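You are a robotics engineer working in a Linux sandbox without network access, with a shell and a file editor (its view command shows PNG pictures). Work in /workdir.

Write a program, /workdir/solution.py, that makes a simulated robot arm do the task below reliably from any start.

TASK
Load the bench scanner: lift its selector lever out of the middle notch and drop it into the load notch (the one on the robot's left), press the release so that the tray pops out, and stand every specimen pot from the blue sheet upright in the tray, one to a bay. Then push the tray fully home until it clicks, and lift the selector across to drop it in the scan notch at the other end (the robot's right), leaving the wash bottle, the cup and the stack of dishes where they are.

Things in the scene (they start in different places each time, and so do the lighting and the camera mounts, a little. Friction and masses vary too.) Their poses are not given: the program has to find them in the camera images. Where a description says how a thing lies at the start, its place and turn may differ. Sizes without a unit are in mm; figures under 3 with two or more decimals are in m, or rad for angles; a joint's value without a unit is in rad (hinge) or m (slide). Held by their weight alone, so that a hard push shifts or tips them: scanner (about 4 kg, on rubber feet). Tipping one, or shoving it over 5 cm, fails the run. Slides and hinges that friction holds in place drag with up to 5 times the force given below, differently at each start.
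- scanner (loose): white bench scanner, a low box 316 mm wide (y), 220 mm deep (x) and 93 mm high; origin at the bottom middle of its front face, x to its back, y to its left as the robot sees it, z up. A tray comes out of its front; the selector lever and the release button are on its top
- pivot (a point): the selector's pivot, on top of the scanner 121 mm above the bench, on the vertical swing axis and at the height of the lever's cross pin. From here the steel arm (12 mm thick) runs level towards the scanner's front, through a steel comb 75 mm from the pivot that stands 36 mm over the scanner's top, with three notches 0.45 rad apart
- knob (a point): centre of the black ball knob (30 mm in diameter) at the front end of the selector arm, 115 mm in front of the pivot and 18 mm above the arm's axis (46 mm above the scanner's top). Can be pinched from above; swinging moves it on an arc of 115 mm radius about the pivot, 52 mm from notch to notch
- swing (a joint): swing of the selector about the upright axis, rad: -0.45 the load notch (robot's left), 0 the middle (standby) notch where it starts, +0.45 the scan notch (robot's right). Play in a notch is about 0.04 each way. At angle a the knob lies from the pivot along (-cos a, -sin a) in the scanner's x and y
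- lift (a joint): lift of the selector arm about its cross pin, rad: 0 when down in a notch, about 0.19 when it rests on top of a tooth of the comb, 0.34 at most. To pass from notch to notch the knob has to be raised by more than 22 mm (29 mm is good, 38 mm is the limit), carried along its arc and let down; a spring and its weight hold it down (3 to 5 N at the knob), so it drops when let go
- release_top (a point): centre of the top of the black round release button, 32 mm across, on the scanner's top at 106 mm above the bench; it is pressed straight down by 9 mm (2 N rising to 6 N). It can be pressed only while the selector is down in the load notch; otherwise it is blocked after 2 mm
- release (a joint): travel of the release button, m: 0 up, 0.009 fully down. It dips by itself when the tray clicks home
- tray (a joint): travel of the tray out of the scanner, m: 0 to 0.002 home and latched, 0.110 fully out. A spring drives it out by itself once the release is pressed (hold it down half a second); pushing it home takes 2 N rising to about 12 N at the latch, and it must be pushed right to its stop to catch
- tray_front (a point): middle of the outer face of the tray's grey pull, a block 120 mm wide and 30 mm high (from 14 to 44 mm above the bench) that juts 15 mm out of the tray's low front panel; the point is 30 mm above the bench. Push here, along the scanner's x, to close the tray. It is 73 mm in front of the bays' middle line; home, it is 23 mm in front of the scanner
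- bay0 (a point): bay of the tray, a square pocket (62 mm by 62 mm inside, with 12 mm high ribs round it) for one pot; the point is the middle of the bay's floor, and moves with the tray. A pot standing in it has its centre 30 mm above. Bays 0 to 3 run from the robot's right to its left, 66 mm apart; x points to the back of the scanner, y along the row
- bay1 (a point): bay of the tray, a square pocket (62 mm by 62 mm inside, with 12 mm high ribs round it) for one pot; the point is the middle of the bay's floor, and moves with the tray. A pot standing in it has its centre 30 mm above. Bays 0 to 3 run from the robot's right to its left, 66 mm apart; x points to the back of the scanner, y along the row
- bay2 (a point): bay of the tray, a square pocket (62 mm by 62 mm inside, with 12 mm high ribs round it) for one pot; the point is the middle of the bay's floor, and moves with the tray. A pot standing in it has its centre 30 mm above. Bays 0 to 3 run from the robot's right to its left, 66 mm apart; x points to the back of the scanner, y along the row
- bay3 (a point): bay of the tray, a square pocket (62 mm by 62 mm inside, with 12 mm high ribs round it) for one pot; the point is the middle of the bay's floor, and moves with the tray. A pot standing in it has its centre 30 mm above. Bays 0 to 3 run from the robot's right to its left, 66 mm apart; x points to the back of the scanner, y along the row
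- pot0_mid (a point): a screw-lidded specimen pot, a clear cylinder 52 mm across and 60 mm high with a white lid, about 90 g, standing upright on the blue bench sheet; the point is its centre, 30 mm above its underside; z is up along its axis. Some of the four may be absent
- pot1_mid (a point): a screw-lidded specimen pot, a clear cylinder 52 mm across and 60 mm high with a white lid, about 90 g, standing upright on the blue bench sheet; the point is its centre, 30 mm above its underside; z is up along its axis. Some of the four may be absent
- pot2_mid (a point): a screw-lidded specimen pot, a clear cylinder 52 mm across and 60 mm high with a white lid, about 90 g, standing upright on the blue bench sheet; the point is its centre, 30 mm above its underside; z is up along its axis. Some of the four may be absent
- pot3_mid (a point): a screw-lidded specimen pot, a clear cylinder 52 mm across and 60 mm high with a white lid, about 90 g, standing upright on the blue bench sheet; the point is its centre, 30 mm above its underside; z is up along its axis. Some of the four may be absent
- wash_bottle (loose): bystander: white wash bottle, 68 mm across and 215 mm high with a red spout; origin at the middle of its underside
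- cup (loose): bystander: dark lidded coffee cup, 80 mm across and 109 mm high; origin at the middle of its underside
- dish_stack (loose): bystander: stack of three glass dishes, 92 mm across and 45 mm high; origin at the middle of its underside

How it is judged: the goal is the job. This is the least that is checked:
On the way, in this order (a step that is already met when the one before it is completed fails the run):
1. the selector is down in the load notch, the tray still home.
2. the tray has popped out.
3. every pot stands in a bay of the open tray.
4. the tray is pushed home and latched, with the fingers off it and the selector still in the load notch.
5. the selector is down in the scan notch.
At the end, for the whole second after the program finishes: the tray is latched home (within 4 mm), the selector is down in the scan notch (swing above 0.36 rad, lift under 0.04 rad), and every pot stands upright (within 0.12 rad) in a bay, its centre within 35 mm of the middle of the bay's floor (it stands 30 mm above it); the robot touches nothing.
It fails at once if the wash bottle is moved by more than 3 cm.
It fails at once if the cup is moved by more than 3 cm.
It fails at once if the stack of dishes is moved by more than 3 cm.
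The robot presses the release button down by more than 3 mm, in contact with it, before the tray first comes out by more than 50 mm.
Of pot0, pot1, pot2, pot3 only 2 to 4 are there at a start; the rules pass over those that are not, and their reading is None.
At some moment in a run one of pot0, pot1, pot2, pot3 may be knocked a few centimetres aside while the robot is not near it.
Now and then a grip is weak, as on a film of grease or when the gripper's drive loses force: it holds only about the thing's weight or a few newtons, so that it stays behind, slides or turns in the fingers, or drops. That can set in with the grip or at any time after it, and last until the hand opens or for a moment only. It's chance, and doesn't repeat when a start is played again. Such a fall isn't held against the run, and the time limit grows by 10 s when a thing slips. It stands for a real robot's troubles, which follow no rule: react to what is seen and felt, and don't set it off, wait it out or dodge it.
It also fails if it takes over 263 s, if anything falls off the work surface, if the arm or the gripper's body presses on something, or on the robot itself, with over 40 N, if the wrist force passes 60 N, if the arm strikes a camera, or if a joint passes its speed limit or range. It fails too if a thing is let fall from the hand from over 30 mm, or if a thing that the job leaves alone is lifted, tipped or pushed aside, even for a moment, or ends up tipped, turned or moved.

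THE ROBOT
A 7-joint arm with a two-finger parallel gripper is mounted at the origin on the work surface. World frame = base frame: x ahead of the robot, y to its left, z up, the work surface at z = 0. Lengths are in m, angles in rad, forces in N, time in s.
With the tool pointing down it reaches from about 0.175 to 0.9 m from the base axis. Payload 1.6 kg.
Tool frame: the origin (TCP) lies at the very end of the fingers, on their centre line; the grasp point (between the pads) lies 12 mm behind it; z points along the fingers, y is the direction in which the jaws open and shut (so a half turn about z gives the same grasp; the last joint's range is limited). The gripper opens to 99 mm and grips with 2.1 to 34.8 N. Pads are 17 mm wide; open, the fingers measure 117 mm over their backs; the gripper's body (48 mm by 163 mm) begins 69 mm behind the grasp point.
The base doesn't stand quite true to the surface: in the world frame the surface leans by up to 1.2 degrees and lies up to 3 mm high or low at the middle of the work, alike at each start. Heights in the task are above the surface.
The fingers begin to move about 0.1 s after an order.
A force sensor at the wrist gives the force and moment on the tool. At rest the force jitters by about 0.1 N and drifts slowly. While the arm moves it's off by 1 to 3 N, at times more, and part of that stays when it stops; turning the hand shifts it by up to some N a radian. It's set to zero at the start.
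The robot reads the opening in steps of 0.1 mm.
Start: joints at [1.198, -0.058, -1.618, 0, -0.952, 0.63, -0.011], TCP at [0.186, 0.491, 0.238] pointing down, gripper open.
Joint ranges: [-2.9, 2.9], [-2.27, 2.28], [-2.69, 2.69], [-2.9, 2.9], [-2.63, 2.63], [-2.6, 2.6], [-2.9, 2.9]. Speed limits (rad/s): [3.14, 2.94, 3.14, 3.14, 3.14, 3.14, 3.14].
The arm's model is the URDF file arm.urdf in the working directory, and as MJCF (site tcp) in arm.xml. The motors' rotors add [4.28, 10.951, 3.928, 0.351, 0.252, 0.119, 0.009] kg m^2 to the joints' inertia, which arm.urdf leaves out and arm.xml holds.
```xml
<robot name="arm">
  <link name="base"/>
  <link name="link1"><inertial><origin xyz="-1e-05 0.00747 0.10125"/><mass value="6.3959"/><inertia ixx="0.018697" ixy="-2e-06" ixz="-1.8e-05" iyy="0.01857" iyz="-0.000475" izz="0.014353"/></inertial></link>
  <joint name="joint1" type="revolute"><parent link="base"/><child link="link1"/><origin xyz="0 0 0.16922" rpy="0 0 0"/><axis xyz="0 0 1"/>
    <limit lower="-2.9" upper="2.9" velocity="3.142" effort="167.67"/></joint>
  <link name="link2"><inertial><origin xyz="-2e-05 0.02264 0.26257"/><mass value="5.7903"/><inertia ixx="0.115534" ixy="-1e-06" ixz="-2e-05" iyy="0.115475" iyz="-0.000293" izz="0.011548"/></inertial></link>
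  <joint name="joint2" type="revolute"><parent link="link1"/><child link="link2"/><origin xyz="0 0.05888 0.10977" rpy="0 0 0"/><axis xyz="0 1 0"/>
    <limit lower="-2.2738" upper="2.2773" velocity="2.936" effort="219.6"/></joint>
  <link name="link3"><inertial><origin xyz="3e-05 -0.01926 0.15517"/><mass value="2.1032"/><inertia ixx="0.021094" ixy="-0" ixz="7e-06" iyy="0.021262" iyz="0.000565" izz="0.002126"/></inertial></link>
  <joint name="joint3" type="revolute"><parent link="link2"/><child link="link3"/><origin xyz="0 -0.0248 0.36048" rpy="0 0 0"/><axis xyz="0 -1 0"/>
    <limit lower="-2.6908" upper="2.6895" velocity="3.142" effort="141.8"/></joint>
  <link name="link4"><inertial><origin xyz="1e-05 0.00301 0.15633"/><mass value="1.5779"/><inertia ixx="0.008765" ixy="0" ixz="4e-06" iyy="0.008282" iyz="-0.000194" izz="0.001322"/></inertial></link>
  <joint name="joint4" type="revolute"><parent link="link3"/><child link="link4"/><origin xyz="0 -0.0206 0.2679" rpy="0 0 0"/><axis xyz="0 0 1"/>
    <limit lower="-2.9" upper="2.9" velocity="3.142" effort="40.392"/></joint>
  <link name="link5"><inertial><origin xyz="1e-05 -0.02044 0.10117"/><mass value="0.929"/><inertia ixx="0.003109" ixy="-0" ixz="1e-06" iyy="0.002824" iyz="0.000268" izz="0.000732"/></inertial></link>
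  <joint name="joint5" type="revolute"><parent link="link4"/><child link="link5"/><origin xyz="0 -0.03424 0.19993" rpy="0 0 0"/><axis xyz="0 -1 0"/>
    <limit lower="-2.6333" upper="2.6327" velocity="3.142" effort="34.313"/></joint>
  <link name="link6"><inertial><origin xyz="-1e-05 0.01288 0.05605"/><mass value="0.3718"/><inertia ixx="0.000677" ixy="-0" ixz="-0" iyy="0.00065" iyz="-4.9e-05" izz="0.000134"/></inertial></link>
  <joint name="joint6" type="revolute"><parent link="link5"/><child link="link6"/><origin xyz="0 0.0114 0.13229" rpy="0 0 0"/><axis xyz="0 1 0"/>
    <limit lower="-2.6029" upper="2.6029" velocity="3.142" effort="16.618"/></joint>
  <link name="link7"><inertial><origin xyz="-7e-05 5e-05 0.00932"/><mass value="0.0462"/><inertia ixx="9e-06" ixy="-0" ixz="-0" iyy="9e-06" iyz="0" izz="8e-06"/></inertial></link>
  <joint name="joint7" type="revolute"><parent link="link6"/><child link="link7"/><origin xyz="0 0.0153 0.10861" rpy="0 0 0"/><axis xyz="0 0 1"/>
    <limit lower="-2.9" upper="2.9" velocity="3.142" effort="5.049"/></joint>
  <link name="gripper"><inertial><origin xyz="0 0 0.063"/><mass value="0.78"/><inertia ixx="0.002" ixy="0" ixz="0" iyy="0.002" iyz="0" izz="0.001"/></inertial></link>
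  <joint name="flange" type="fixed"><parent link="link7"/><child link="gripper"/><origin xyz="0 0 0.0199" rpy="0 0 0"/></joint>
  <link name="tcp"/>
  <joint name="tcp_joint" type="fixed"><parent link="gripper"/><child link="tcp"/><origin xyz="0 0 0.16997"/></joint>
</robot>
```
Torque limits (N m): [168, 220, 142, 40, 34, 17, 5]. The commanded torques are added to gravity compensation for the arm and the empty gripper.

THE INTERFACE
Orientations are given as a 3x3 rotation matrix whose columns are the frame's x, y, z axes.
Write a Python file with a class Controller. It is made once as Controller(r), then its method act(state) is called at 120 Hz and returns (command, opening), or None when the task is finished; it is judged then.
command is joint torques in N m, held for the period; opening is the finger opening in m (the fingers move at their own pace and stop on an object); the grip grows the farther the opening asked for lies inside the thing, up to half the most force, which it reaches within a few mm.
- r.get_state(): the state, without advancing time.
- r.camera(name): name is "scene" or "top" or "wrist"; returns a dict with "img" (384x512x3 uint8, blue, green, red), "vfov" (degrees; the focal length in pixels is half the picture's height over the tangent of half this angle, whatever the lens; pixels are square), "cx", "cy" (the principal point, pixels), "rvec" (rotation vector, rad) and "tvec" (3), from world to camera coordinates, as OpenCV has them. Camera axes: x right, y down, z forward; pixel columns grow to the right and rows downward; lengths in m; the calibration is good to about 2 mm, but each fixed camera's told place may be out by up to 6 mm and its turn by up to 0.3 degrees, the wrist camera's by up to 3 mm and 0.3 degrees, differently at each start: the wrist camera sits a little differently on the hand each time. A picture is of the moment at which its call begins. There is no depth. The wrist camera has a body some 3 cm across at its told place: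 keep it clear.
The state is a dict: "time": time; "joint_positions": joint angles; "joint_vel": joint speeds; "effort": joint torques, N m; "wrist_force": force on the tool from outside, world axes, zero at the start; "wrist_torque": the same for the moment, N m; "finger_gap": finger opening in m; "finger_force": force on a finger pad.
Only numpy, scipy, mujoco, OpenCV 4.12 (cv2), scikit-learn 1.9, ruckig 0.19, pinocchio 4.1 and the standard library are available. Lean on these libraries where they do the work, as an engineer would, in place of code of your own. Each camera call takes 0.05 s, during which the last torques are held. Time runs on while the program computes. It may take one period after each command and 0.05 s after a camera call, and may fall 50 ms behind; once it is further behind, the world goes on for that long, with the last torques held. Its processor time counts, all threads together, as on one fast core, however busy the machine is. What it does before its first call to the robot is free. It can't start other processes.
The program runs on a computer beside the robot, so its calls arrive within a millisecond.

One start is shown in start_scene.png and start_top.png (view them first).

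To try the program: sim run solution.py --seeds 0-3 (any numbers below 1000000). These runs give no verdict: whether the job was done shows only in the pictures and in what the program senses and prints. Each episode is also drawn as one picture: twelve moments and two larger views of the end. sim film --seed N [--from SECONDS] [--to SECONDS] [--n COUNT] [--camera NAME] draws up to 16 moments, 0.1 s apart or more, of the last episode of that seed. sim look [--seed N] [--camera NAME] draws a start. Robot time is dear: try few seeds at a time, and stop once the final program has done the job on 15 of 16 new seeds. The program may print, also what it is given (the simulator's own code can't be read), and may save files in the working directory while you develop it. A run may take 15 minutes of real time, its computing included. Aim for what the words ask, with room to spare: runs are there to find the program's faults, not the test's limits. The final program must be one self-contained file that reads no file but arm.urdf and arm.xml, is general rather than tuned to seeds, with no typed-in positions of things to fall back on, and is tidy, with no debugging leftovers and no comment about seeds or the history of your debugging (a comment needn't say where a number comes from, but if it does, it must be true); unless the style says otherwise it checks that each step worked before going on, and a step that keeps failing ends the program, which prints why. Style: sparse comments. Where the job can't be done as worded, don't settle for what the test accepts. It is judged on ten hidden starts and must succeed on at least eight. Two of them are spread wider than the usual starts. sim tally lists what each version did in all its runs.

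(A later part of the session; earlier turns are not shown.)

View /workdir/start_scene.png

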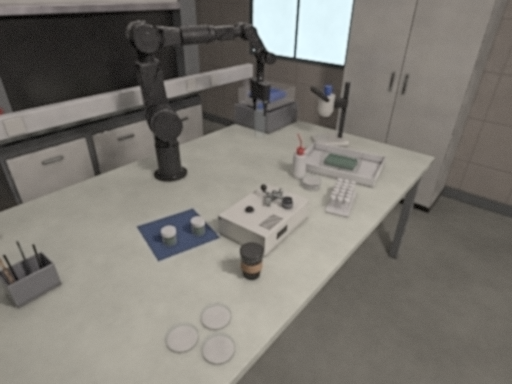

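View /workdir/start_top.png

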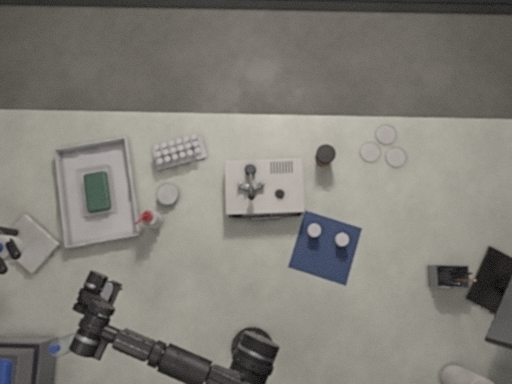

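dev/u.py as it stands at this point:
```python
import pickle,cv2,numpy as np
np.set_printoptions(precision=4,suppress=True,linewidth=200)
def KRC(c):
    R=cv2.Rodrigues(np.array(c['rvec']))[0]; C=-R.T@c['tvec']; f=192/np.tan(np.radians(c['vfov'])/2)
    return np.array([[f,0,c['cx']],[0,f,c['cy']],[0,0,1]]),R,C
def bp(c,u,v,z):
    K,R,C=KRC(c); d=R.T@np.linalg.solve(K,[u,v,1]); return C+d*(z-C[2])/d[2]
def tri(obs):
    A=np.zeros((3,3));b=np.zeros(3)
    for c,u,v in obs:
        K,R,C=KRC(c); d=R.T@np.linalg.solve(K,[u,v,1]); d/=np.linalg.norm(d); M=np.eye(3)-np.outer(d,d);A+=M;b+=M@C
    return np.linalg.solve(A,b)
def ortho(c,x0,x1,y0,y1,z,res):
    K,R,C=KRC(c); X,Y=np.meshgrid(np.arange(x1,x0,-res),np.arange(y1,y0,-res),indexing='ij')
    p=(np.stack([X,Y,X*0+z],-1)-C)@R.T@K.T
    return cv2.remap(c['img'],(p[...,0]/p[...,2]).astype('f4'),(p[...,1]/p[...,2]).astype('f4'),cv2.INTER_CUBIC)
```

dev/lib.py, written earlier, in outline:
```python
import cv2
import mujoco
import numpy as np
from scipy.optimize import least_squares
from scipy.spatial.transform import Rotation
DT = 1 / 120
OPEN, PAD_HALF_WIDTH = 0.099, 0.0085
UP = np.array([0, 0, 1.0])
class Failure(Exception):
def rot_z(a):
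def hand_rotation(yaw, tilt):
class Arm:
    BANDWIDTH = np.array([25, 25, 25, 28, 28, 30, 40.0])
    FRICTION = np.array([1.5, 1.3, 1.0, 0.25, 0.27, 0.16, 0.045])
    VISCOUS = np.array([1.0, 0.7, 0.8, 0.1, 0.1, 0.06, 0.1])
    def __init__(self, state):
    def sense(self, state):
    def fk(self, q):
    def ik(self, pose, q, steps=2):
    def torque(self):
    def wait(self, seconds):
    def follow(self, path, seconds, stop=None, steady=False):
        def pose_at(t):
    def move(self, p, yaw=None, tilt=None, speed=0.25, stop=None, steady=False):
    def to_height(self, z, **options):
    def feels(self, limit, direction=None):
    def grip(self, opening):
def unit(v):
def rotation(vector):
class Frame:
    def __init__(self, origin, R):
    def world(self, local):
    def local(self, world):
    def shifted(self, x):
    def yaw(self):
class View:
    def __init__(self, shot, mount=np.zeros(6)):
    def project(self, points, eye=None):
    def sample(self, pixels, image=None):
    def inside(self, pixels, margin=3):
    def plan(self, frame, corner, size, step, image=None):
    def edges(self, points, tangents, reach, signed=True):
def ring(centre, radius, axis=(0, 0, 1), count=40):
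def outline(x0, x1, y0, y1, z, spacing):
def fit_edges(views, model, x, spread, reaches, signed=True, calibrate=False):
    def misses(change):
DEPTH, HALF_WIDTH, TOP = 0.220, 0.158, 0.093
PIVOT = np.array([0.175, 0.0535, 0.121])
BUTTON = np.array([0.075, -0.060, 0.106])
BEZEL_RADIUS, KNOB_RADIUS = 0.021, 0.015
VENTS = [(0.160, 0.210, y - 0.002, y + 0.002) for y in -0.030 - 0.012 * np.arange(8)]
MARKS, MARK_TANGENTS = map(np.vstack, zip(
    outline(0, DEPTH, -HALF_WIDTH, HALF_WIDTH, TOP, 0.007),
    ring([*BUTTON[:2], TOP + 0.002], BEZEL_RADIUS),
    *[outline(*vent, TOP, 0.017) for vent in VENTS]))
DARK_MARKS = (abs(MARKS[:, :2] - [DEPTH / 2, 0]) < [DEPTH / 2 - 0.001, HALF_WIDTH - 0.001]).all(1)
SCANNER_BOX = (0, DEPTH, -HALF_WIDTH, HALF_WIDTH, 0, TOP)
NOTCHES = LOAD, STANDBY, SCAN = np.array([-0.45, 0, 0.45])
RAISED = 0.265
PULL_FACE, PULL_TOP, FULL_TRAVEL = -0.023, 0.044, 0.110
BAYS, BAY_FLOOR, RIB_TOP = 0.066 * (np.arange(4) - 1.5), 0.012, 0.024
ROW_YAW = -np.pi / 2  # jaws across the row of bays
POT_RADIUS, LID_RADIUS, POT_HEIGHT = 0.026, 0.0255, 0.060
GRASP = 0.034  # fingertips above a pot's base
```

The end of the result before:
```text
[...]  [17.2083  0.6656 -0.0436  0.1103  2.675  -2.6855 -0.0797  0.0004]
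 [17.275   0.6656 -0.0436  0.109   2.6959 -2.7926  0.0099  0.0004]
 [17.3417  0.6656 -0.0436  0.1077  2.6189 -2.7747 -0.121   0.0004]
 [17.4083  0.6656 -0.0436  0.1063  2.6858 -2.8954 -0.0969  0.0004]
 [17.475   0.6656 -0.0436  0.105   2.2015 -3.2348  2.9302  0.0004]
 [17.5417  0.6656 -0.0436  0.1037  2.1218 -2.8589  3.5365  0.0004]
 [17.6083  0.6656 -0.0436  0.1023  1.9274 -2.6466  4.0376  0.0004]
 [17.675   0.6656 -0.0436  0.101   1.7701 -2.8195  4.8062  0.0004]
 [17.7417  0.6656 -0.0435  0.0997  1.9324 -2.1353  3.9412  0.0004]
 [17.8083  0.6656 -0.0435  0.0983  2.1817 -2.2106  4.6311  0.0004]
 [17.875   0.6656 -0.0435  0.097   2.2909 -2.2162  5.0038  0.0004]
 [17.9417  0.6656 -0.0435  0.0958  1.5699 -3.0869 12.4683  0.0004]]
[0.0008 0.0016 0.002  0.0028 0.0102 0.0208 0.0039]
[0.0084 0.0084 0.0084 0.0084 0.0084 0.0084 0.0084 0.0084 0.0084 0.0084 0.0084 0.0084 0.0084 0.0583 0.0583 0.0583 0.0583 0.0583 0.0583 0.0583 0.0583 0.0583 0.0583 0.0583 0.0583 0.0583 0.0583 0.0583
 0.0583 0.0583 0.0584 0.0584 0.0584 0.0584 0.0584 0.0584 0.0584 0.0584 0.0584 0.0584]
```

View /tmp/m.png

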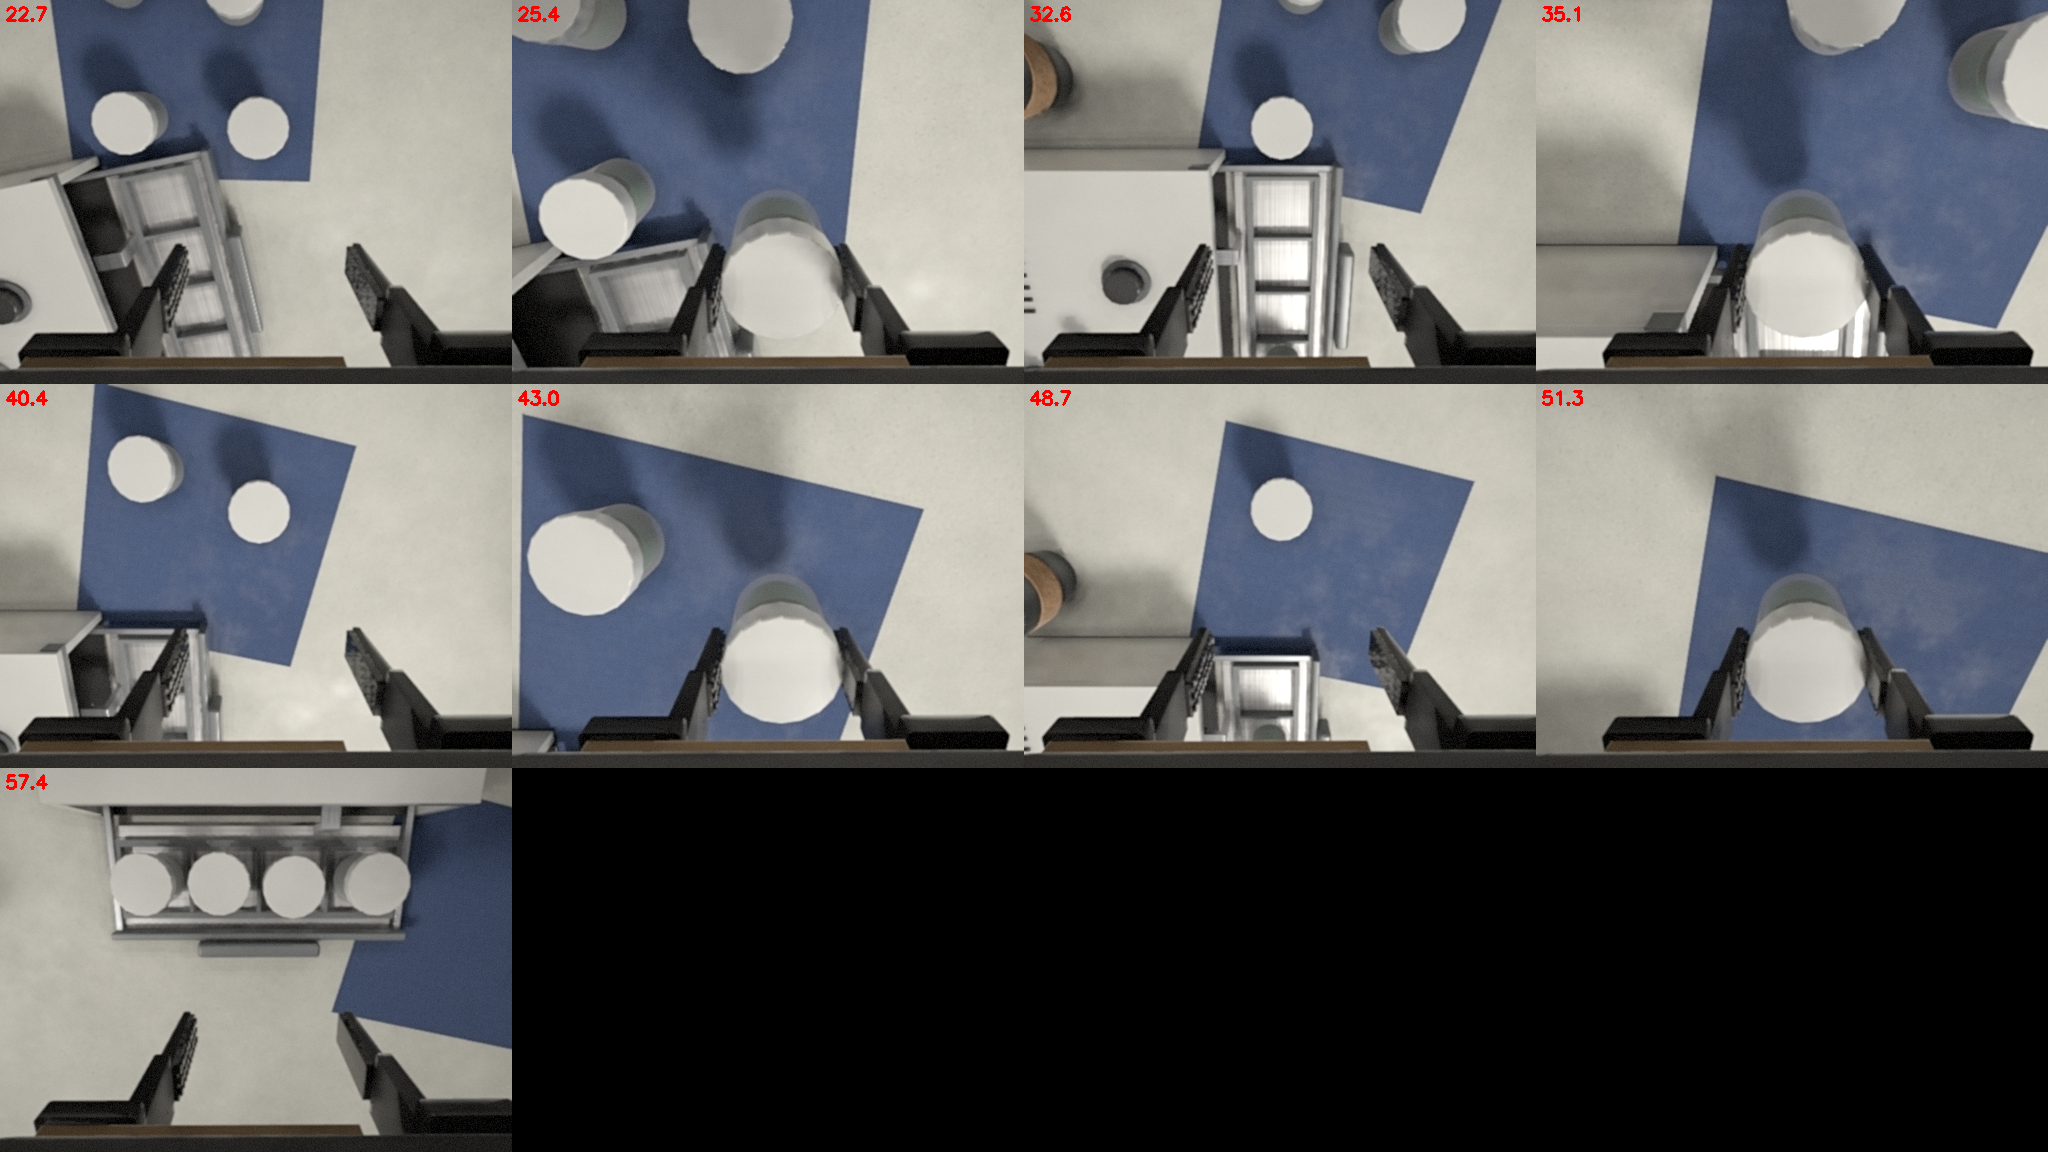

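```bash
cd /workdir; python -c "
import sys;sys.path.insert(0,'dev')
from u import *
P,L=pickle.load(open('dev/runs/0411a90f.pkl','rb'))
I=[cv2.resize(c['img'][130:370,130:400],None,fx=1.8,fy=1.8,interpolation=cv2.INTER_CUBIC) for c in P if abs(c['gap']-.0517)<.001]
cv2.imwrite('/tmp/m.png',np.vstack([np.hstack(I[0::2]),np.hstack(I[1::2])]))
for a,b,k in ((37.9,38.4,3),(46.3,48,5)):
  print(L[(L[:,0]>a)&(L[:,0]<b)][::k][:,[0,1,2,3,6,7,8,9,10]])
"
```

View /tmp/m.png

```text
[[37.9083  0.5306  0.0497  0.0551 -0.24   -6.7165 -0.4605  0.0517 17.4001]
 [37.9333  0.5306  0.0497  0.0546 -0.2124 -6.627  -0.6167  0.0517 17.3998]
 [37.9583  0.5306  0.0497  0.0541 -0.0025 -6.5346 -0.6344  0.0517 17.4   ]
 [37.9833  0.5306  0.0497  0.0536  0.0542 -6.596  -0.8092  0.0517 17.3999]
 [38.0083  0.5306  0.0497  0.0531 -0.028  -6.4084 -0.7563  0.0517 17.4001]
 [38.0333  0.5306  0.0497  0.0526 -0.312  -6.2476 -0.1301  0.0517 17.4006]
 [38.0583  0.5306  0.0497  0.0525 -0.4951 -5.3211  4.1351  0.0517 17.4014]
 [38.0833  0.5306  0.0497  0.0525 -0.7471 -5.5897  4.5478  0.0517 17.4005]
 [38.1083  0.5306  0.0497  0.0525 -0.7859 -6.5007  3.3617  0.0517 17.4003]
 [38.1333  0.5306  0.0497  0.0525 -0.7066 -7.0068  2.2434  0.0517 17.4003]
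 [38.1583  0.5306  0.0497  0.0525 -0.4122 -6.8799  1.2883  0.052   0.7208]
 [38.1833  0.5306  0.0497  0.0525 -0.2253 -6.774   0.3164  0.0547  0.    ]
 [38.2083  0.5306  0.0497  0.0525 -0.0433 -6.7287  0.1742  0.0591  0.    ]
 [38.2333  0.5306  0.0497  0.0525 -0.0949 -6.7745  0.0778  0.0627  0.    ]
 [38.2583  0.5306  0.0497  0.0525 -0.0601 -6.696   0.0045  0.0649  0.    ]
 [38.2833  0.5306  0.0497  0.0525  0.0014 -6.7045 -0.0756  0.0662  0.    ]
 [38.3083  0.5306  0.0497  0.0525  0.0552 -6.6938 -0.0747  0.0669  0.    ]
 [38.3333  0.5306  0.0497  0.0525  0.1022 -6.6789 -0.0576  0.0674  0.    ]
 [38.3583  0.5306  0.0497  0.0525  0.047  -6.7312  0.0206  0.0676  0.    ]
 [38.3833  0.5306  0.0497  0.0525  0.0928 -6.7968 -0.0144  0.0678  0.    ]]
[[46.3083  0.5305 -0.0163  0.0516 -0.016  -6.6718 -1.3908  0.0517 17.3921]
 [46.35    0.5305 -0.0163  0.0507 -0.2343 -6.6184 -1.4847  0.0517 17.3921]
 [46.3917  0.5305 -0.0163  0.0499 -0.2808 -6.5267 -1.2765  0.0517 17.3918]
 [46.4333  0.5305 -0.0163  0.0491 -0.187  -6.2987 -1.5503  0.0517 17.3917]
 [46.475   0.5305 -0.0163  0.0482 -0.0117 -6.3794 -1.5925  0.0517 17.3919]
 [46.5167  0.5305 -0.0163  0.0474 -0.1663 -6.3651 -1.5013  0.0517 17.3922]
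 [46.5583  0.5305 -0.0163  0.0466  0.0059 -6.5665 -1.2166  0.0517 17.3921]
 [46.6     0.5305 -0.0163  0.0462 -0.7023 -6.6109  6.611   0.0517 17.3944]
 [46.6417  0.5305 -0.0163  0.0462 -0.7371 -6.7014  3.7822  0.0517 17.3951]
 [46.6833  0.5305 -0.0163  0.0462 -0.4057 -6.5575  0.8492  0.0517 17.3957]
 [46.725   0.5305 -0.0163  0.0462  0.0075 -6.4874  0.3089  0.056   0.    ]
 [46.7667  0.5305 -0.0163  0.0462  0.0052 -6.5584  0.2151  0.0628  0.    ]
 [46.8083  0.5305 -0.0163  0.0462  0.042  -6.4866  0.2383  0.0658  0.    ]
 [46.85    0.5305 -0.0163  0.0462  0.0606 -6.5388  0.2008  0.067   0.    ]
 [46.8917  0.5305 -0.0163  0.0462  0.0613 -6.5516  0.2391  0.0676  0.    ]
 [46.9333  0.5305 -0.0163  0.0462  0.0937 -6.5346  0.2075  0.0678  0.    ]
 [46.975   0.5305 -0.0163  0.0462  0.0438 -6.5083  0.1794  0.0679  0.    ]
 [47.0167  0.5305 -0.0163  0.0462  0.036  -6.5023  0.1597  0.068   0.    ]
 [47.0583  0.5305 -0.0163  0.0463  0.0727 -6.464   0.0948  0.068   0.    ]
 [47.1     0.5305 -0.0163  0.047  -0.0455 -6.4034 -0.3395  0.068   0.    ]
 [47.1417  0.5305 -0.0163  0.0496 -0.2069 -6.449  -0.7321  0.068   0.    ]
 [47.1833  0.5305 -0.0163  0.0546 -0.1397 -6.7042 -1.3672  0.0717  0.    ]
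 [47.225   0.5305 -0.0163  0.062   0.4294 -6.5801 -1.8322  0.0742  0.    ]
 [47.2667  0.5305 -0.0164  0.0713  0.1235 -6.365  -1.2149  0.0752  0.    ]
 [47.3083  0.5306 -0.0164  0.0819  0.3855 -6.4293 -0.436   0.0756  0.    ]
 [47.35    0.5306 -0.0164  0.0929  0.3495 -6.2733 -0.2033  0.0759  0.    ]
 [47.3917  0.5306 -0.0164  0.1033  0.312  -6.1644  0.5979  0.076   0.    ]
 [47.4333  0.5307 -0.0164  0.1121  0.3303 -6.3421  1.0514  0.076   0.    ]
 [47.475   0.5307 -0.0164  0.1189 -0.2321 -6.5246  1.1187  0.076   0.    ]
 [47.5167  0.5307 -0.0164  0.1232 -0.1144 -6.7696  0.9553  0.076   0.    ]
 [47.5583  0.5307 -0.0164  0.1252 -0.0573 -6.5411  0.543   0.076   0.    ]
 [47.6     0.5307 -0.0164  0.1256 -0.0639 -6.517   0.3201  0.076   0.    ]
 [47.6417  0.5307 -0.0165  0.1256 -0.0583 -6.4103 -0.1618  0.076   0.    ]
 [47.6833  0.5306 -0.0173  0.1259 -0.1436 -5.8628 -0.1904  0.076   0.    ]
 [47.725   0.5304 -0.0196  0.1266 -0.0632 -5.4366 -0.4335  0.076   0.    ]
 [47.7667  0.5301 -0.0238  0.128   0.042  -5.1464 -0.5418  0.076   0.    ]
 [47.8083  0.5295 -0.0303  0.1301  0.3283 -5.3897 -0.3983  0.076   0.    ]
 [47.85    0.5288 -0.0391  0.133   0.5135 -5.0785 -0.5168  0.076   0.    ]
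 [47.8917  0.5279 -0.0503  0.1367  1.0266 -4.3955 -1.0246  0.076   0.    ]
 [47.9333  0.5267 -0.0635  0.141   1.0887 -4.859  -0.6147  0.076   0.    ]
 [47.975   0.5255 -0.0787  0.146   1.0351 -5.0805 -0.1811  0.076   0.    ]]
```

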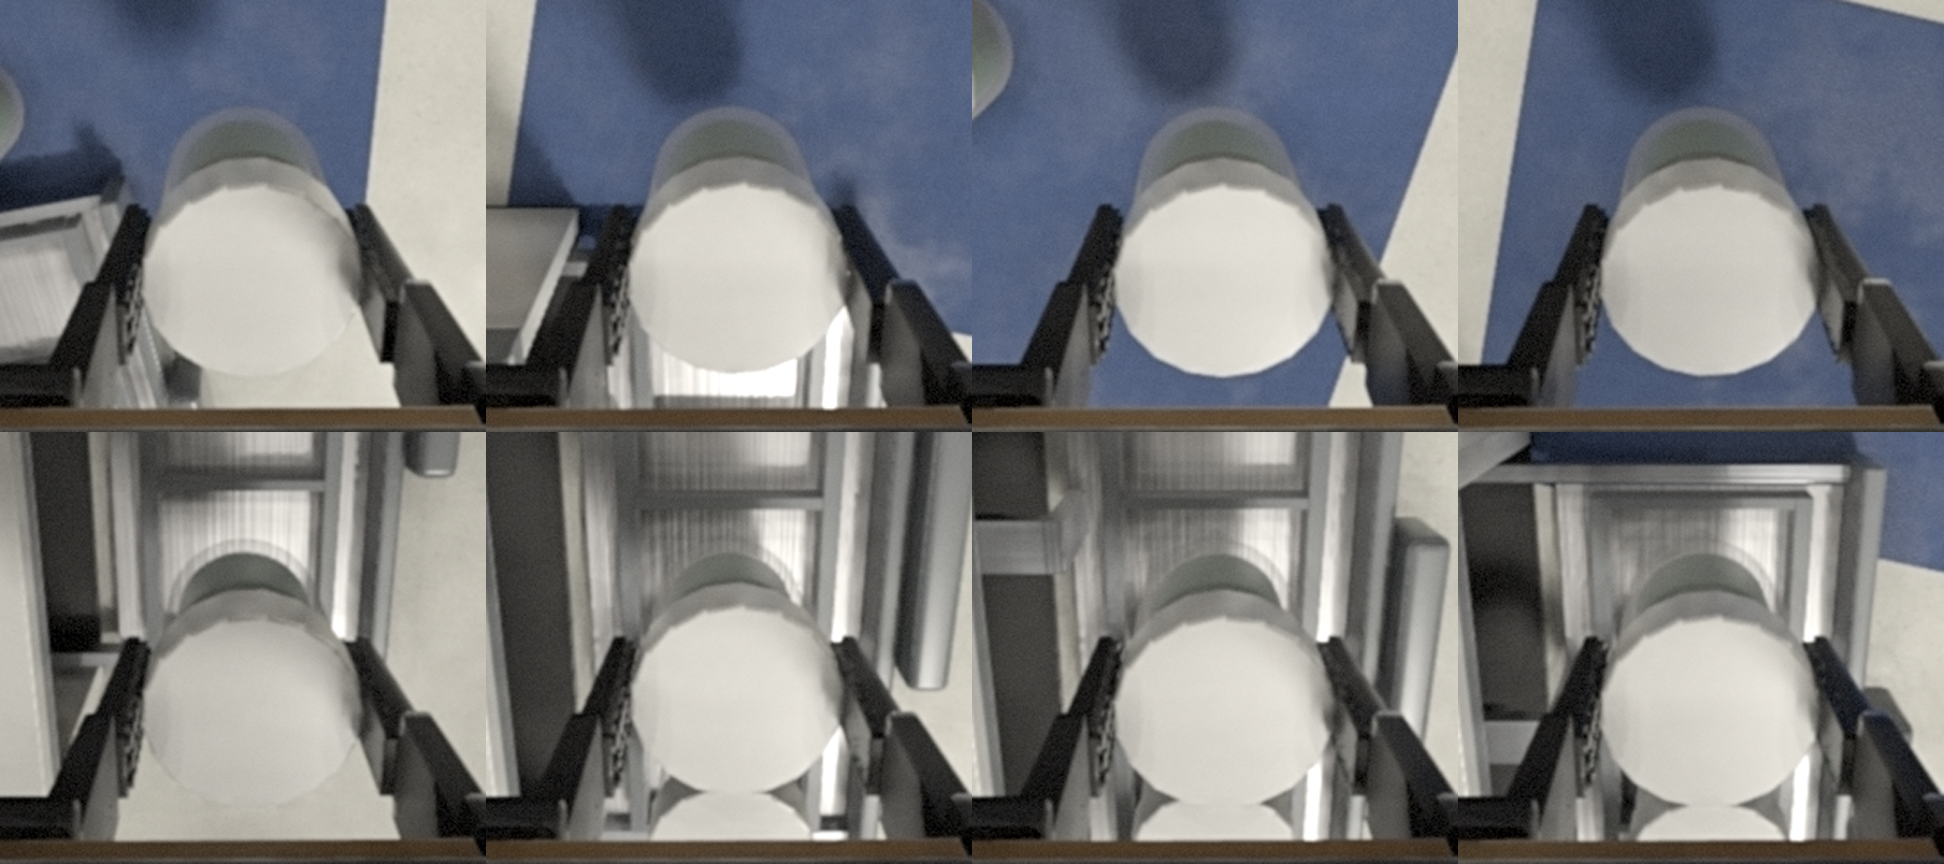

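```bash
cd /workdir; cat > dev/k.py <<'E'
import sys;sys.path.insert(0,'dev')
from lib import *
np.set_printoptions(precision=2,suppress=True,linewidth=200)
a=Arm(dict(joint_positions=[1.198,-0.058,-1.618,0,-0.952,0.63,-0.011],time=0,finger_gap=0,wrist_force=[0,0,0]))
def go(q,p0,p1):
    mx=0
    for s in np.linspace(0,1,60):
        n=a.ik(p0+s*(p1-p0),q,4); mx=max(mx,abs(n-q).max()*59); q=n
    a.fk(q); return q,mx
for r in (.3,.42,.5,.58,.66,.8,.86):
  p=np.array([r,0,.14,0,0]); q,_=go(a.q,a.pose,p)
  print(r,q,a.fk(q)[0], go(q,p,np.array([r,0,.32,0,0]))[0])
  for t in ([r,0,.035,0,-1.27],[r,0,.02,1.57,.5],[r,0,.02,-2.6,.3]):
    q2,mx=go(q,p,np.array(t)); print('    ',t,q2,round(mx,2),a.data.xpos[3:8,[0,2]].ravel())
E
python dev/k.py
cat > dev/stage.py <<'E'

def _stage(self):
    arm=self.arm
    yield from self.survey()
    yield from self.select(LOAD, "load")
    yield from self.release_tray()
    self.filled=set()
    lids=sorted(self.loose,key=lambda l:-l[1])
    def pick(lid,yaw,tilt=0):
        arm.opening=.076
        view = yield from self.look(lid, ROW_YAW, 0.20)
        lid=min(find_lids(view, self.scanner, lid, 0.12), key=lambda l: np.linalg.norm(l - lid))
        yield from self.go(lid+[0,0,.05],yaw,tilt=tilt); yield from self.to_height(GRASP); yield from arm.grip(.04); yield from self.to_height(.125)
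    def put(p,yaw,tilt):
        yield from self.go([*p,.125],yaw,tilt=tilt); yield from self.to_height(.09); yield from self.to_height(.015,speed=.03,steady=True,stop=arm.feels(2.5,UP)); yield from arm.grip(.075); yield from arm.wait(.6)
        yield from self.to_height(.14); yield from self.go(self.tip+[0,0,.06],tilt=0)
    for lid,(t0,p,yaw,t1) in zip(lids,STAGE):
        yield from pick(lid,ROW_YAW,t0); yield from put(p if p else lid[:2],yaw,t1)
    arm.opening=OPEN
    for p in ([-.04,.07],[-.1,-.07],self.sheet[:2]+[.05,.06],self.sheet[:2]+[-.07,-.06],[-.03,-.1],[-.12,.03]):
        yield from self.look(p,0,.24)
    yield from self.picture('scene')
_Base.job=_stage
STAGE=[(0,(-.06,.099),ROW_YAW,0),(0,(-.058,.048),ROW_YAW,0),(.45,(-.06,-.075),ROW_YAW,-.55),(.45,None,-.6,-.55)]
E
cat dev/run.py dev/stage.py > dev/run_s.py; sim run dev/run_s.py --seeds 0 | tail -8
```

```text
0.3 [-0.02 -0.75 -2.31 -0.   -0.95  0.63 -0.02] [0.3  0.   0.14] [-0.02 -0.71 -1.94 -0.   -1.12  0.8  -0.02]
     [0.3, 0, 0.035, 0, -1.27] [ 0.25 -2.86 -3.05 -0.14 -1.37  1.05  0.34] 28.7 [-0.1  -0.07 -0.05  0.2  -0.01  0.39  0.12  0.39  0.17  0.3 ]
     [0.3, 0, 0.02, 1.57, 0.5] [ 0.55 -0.34 -2.39 -0.43 -0.85  0.53 -0.87] 1.54 [-0.12  0.62  0.09  0.49  0.27  0.41  0.31  0.29  0.3   0.19]
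     [0.3, 0, 0.02, -2.6, 0.3] [-0.33 -1.11 -2.75  0.24 -0.82  0.5   2.24] 3.27 [-0.3   0.44 -0.05  0.42  0.13  0.4   0.22  0.3   0.25  0.2 ]
0.42 [-0.01 -0.31 -2.04 -0.   -0.87  0.55 -0.01] [0.42 0.   0.14] [-0.01 -0.36 -1.71 -0.   -1.05  0.73 -0.01]
     [0.42, 0, 0.035, 0, -1.27] [-0.06 -1.56 -2.9   0.1  -0.49  0.17 -0.16] 10.51 [-0.36  0.28 -0.1   0.34  0.09  0.39  0.22  0.35  0.32  0.31]
     [0.42, 0, 0.02, 1.57, 0.5] [ 0.41  0.01 -2.1  -0.48 -0.8   0.48 -0.96] 1.55 [-0.01  0.64  0.21  0.5   0.39  0.41  0.43  0.29  0.42  0.19]
     [0.42, 0, 0.02, -2.6, 0.3] [-0.2  -0.42 -2.41  0.25 -0.63  0.31  2.27] 3.06 [-0.14  0.61  0.1   0.5   0.27  0.41  0.34  0.3   0.37  0.2 ]
0.5 [-0.01 -0.08 -1.83 -0.   -0.85  0.53 -0.01] [0.5  0.   0.14] [-0.01 -0.13 -1.53 -0.   -1.03  0.71 -0.01]
     [0.5, 0, 0.035, 0, -1.27] [-0.17 -0.18 -2.95  2.93 -0.61  0.29 -3.06] 25.63 [-0.06  0.63  0.03  0.38  0.1   0.2   0.21  0.12  0.32  0.09]
     [0.5, 0, 0.02, 1.57, 0.5] [ 0.35  0.21 -1.89 -0.49 -0.79  0.47 -1.02] 1.55 [0.06 0.63 0.28 0.5  0.46 0.41 0.51 0.29 0.5  0.19]
     [0.5, 0, 0.02, -2.6, 0.3] [-0.16 -0.15 -2.19  0.25 -0.6   0.28  2.3 ] 2.99 [-0.05  0.64  0.19  0.51  0.35  0.41  0.42  0.3   0.45  0.2 ]
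0.58 [-0.01  0.15 -1.61 -0.   -0.86  0.54 -0.01] [0.58 0.   0.14] [-0.01  0.09 -1.31 -0.   -1.03  0.71 -0.01]
     [0.58, 0, 0.035, 0, -1.27] [-0.1   0.07 -2.72  3.02 -0.62  0.3  -3.1 ] 47.49 [0.03 0.64 0.12 0.39 0.19 0.2  0.29 0.12 0.4  0.09]
     [0.58, 0, 0.02, 1.57, 0.5] [ 0.31  0.39 -1.66 -0.5  -0.8   0.48 -1.07] 1.55 [0.12 0.61 0.35 0.49 0.54 0.41 0.59 0.29 0.58 0.19]
     [0.58, 0, 0.02, -2.6, 0.3] [-0.14  0.08 -1.97  0.25 -0.59  0.27  2.32] 2.95 [0.03 0.64 0.27 0.51 0.43 0.41 0.5  0.3  0.53 0.2 ]
0.66 [-0.01  0.36 -1.35 -0.   -0.88  0.56 -0.01] [0.66 0.   0.14] [-0.01  0.32 -1.04 -0.   -1.05  0.73 -0.01]
     [0.66, 0, 0.035, 0, -1.27] [-0.07  0.24 -2.51  3.05 -0.6   0.28 -3.1 ] 64.14 [0.09 0.63 0.19 0.38 0.26 0.2  0.37 0.12 0.48 0.09]
     [0.66, 0, 0.02, 1.57, 0.5] [ 0.27  0.58 -1.41 -0.49 -0.83  0.51 -1.14] 1.56 [0.18 0.58 0.42 0.47 0.61 0.41 0.67 0.29 0.66 0.19]
     [0.66, 0, 0.02, -2.6, 0.3] [-0.12  0.28 -1.74  0.24 -0.61  0.29  2.35] 2.91 [0.1  0.63 0.34 0.51 0.51 0.41 0.58 0.3  0.61 0.2 ]
0.8 [-0.01  0.78 -0.77  0.   -0.96  0.64 -0.01] [ 0.8  -0.    0.14] [-0.01  0.88 -0.26  0.   -1.16  0.84 -0.01]
     [0.8, 0, 0.035, 0, -1.27] [-0.05  0.49 -2.14  3.07 -0.54  0.22 -3.11] 70.8 [0.17 0.6  0.3  0.36 0.4  0.19 0.51 0.12 0.62 0.09]
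     [0.8, 0, 0.02, 1.57, 0.5] [ 0.23  0.95 -0.83 -0.49 -0.9   0.58 -1.27] 1.56 [0.28 0.49 0.54 0.43 0.74 0.4  0.8  0.29 0.8  0.19]
     [0.8, 0, 0.02, -2.6, 0.3] [-0.09  0.63 -1.28  0.21 -0.66  0.34  2.41] 2.83 [0.21 0.57 0.46 0.48 0.65 0.41 0.72 0.3  0.75 0.2 ]
0.86 [-0.01  1.05 -0.35  0.   -1.03  0.71 -0.01] [ 0.86 -0.    0.14] [ 0.04  1.22  0.11 -0.05 -1.17  0.85 -0.04]
     [0.86, 0, 0.035, 0, -1.27] [-0.04  0.6  -1.97  3.08 -0.51  0.19 -3.1 ] 70.8 [0.2  0.58 0.35 0.35 0.46 0.18 0.57 0.12 0.68 0.09]
     [0.86, 0, 0.02, 1.57, 0.5] [ 0.23  1.83  0.63 -0.54 -1.16  0.84 -1.56] 11.69 [0.33 0.19 0.58 0.28 0.76 0.37 0.86 0.29 0.86 0.19]
     [0.86, 0, 0.02, -2.6, 0.3] [-0.09  0.79 -1.04  0.2  -0.7   0.38  2.44] 2.78 [0.26 0.53 0.51 0.46 0.7  0.41 0.78 0.3  0.81 0.2 ]
    12.7 carried False 0.029 [-0.0324 -2.5681 -3.8786]
    15.7 refit 0.9115 [ 0.     -0.0001 -0.    ] 0.0
    15.8 lever [-0.4477 -0.0011]
    17.9 pressed [ 0.075  -0.06    0.0957] [ 1.5699 -3.0869 12.4683]
    20.6 travel 0.109
    dev/runs/0411a90f.pkl
seed 0 drawn, picture: /workdir/pics/film_5_0.png
1 run
```

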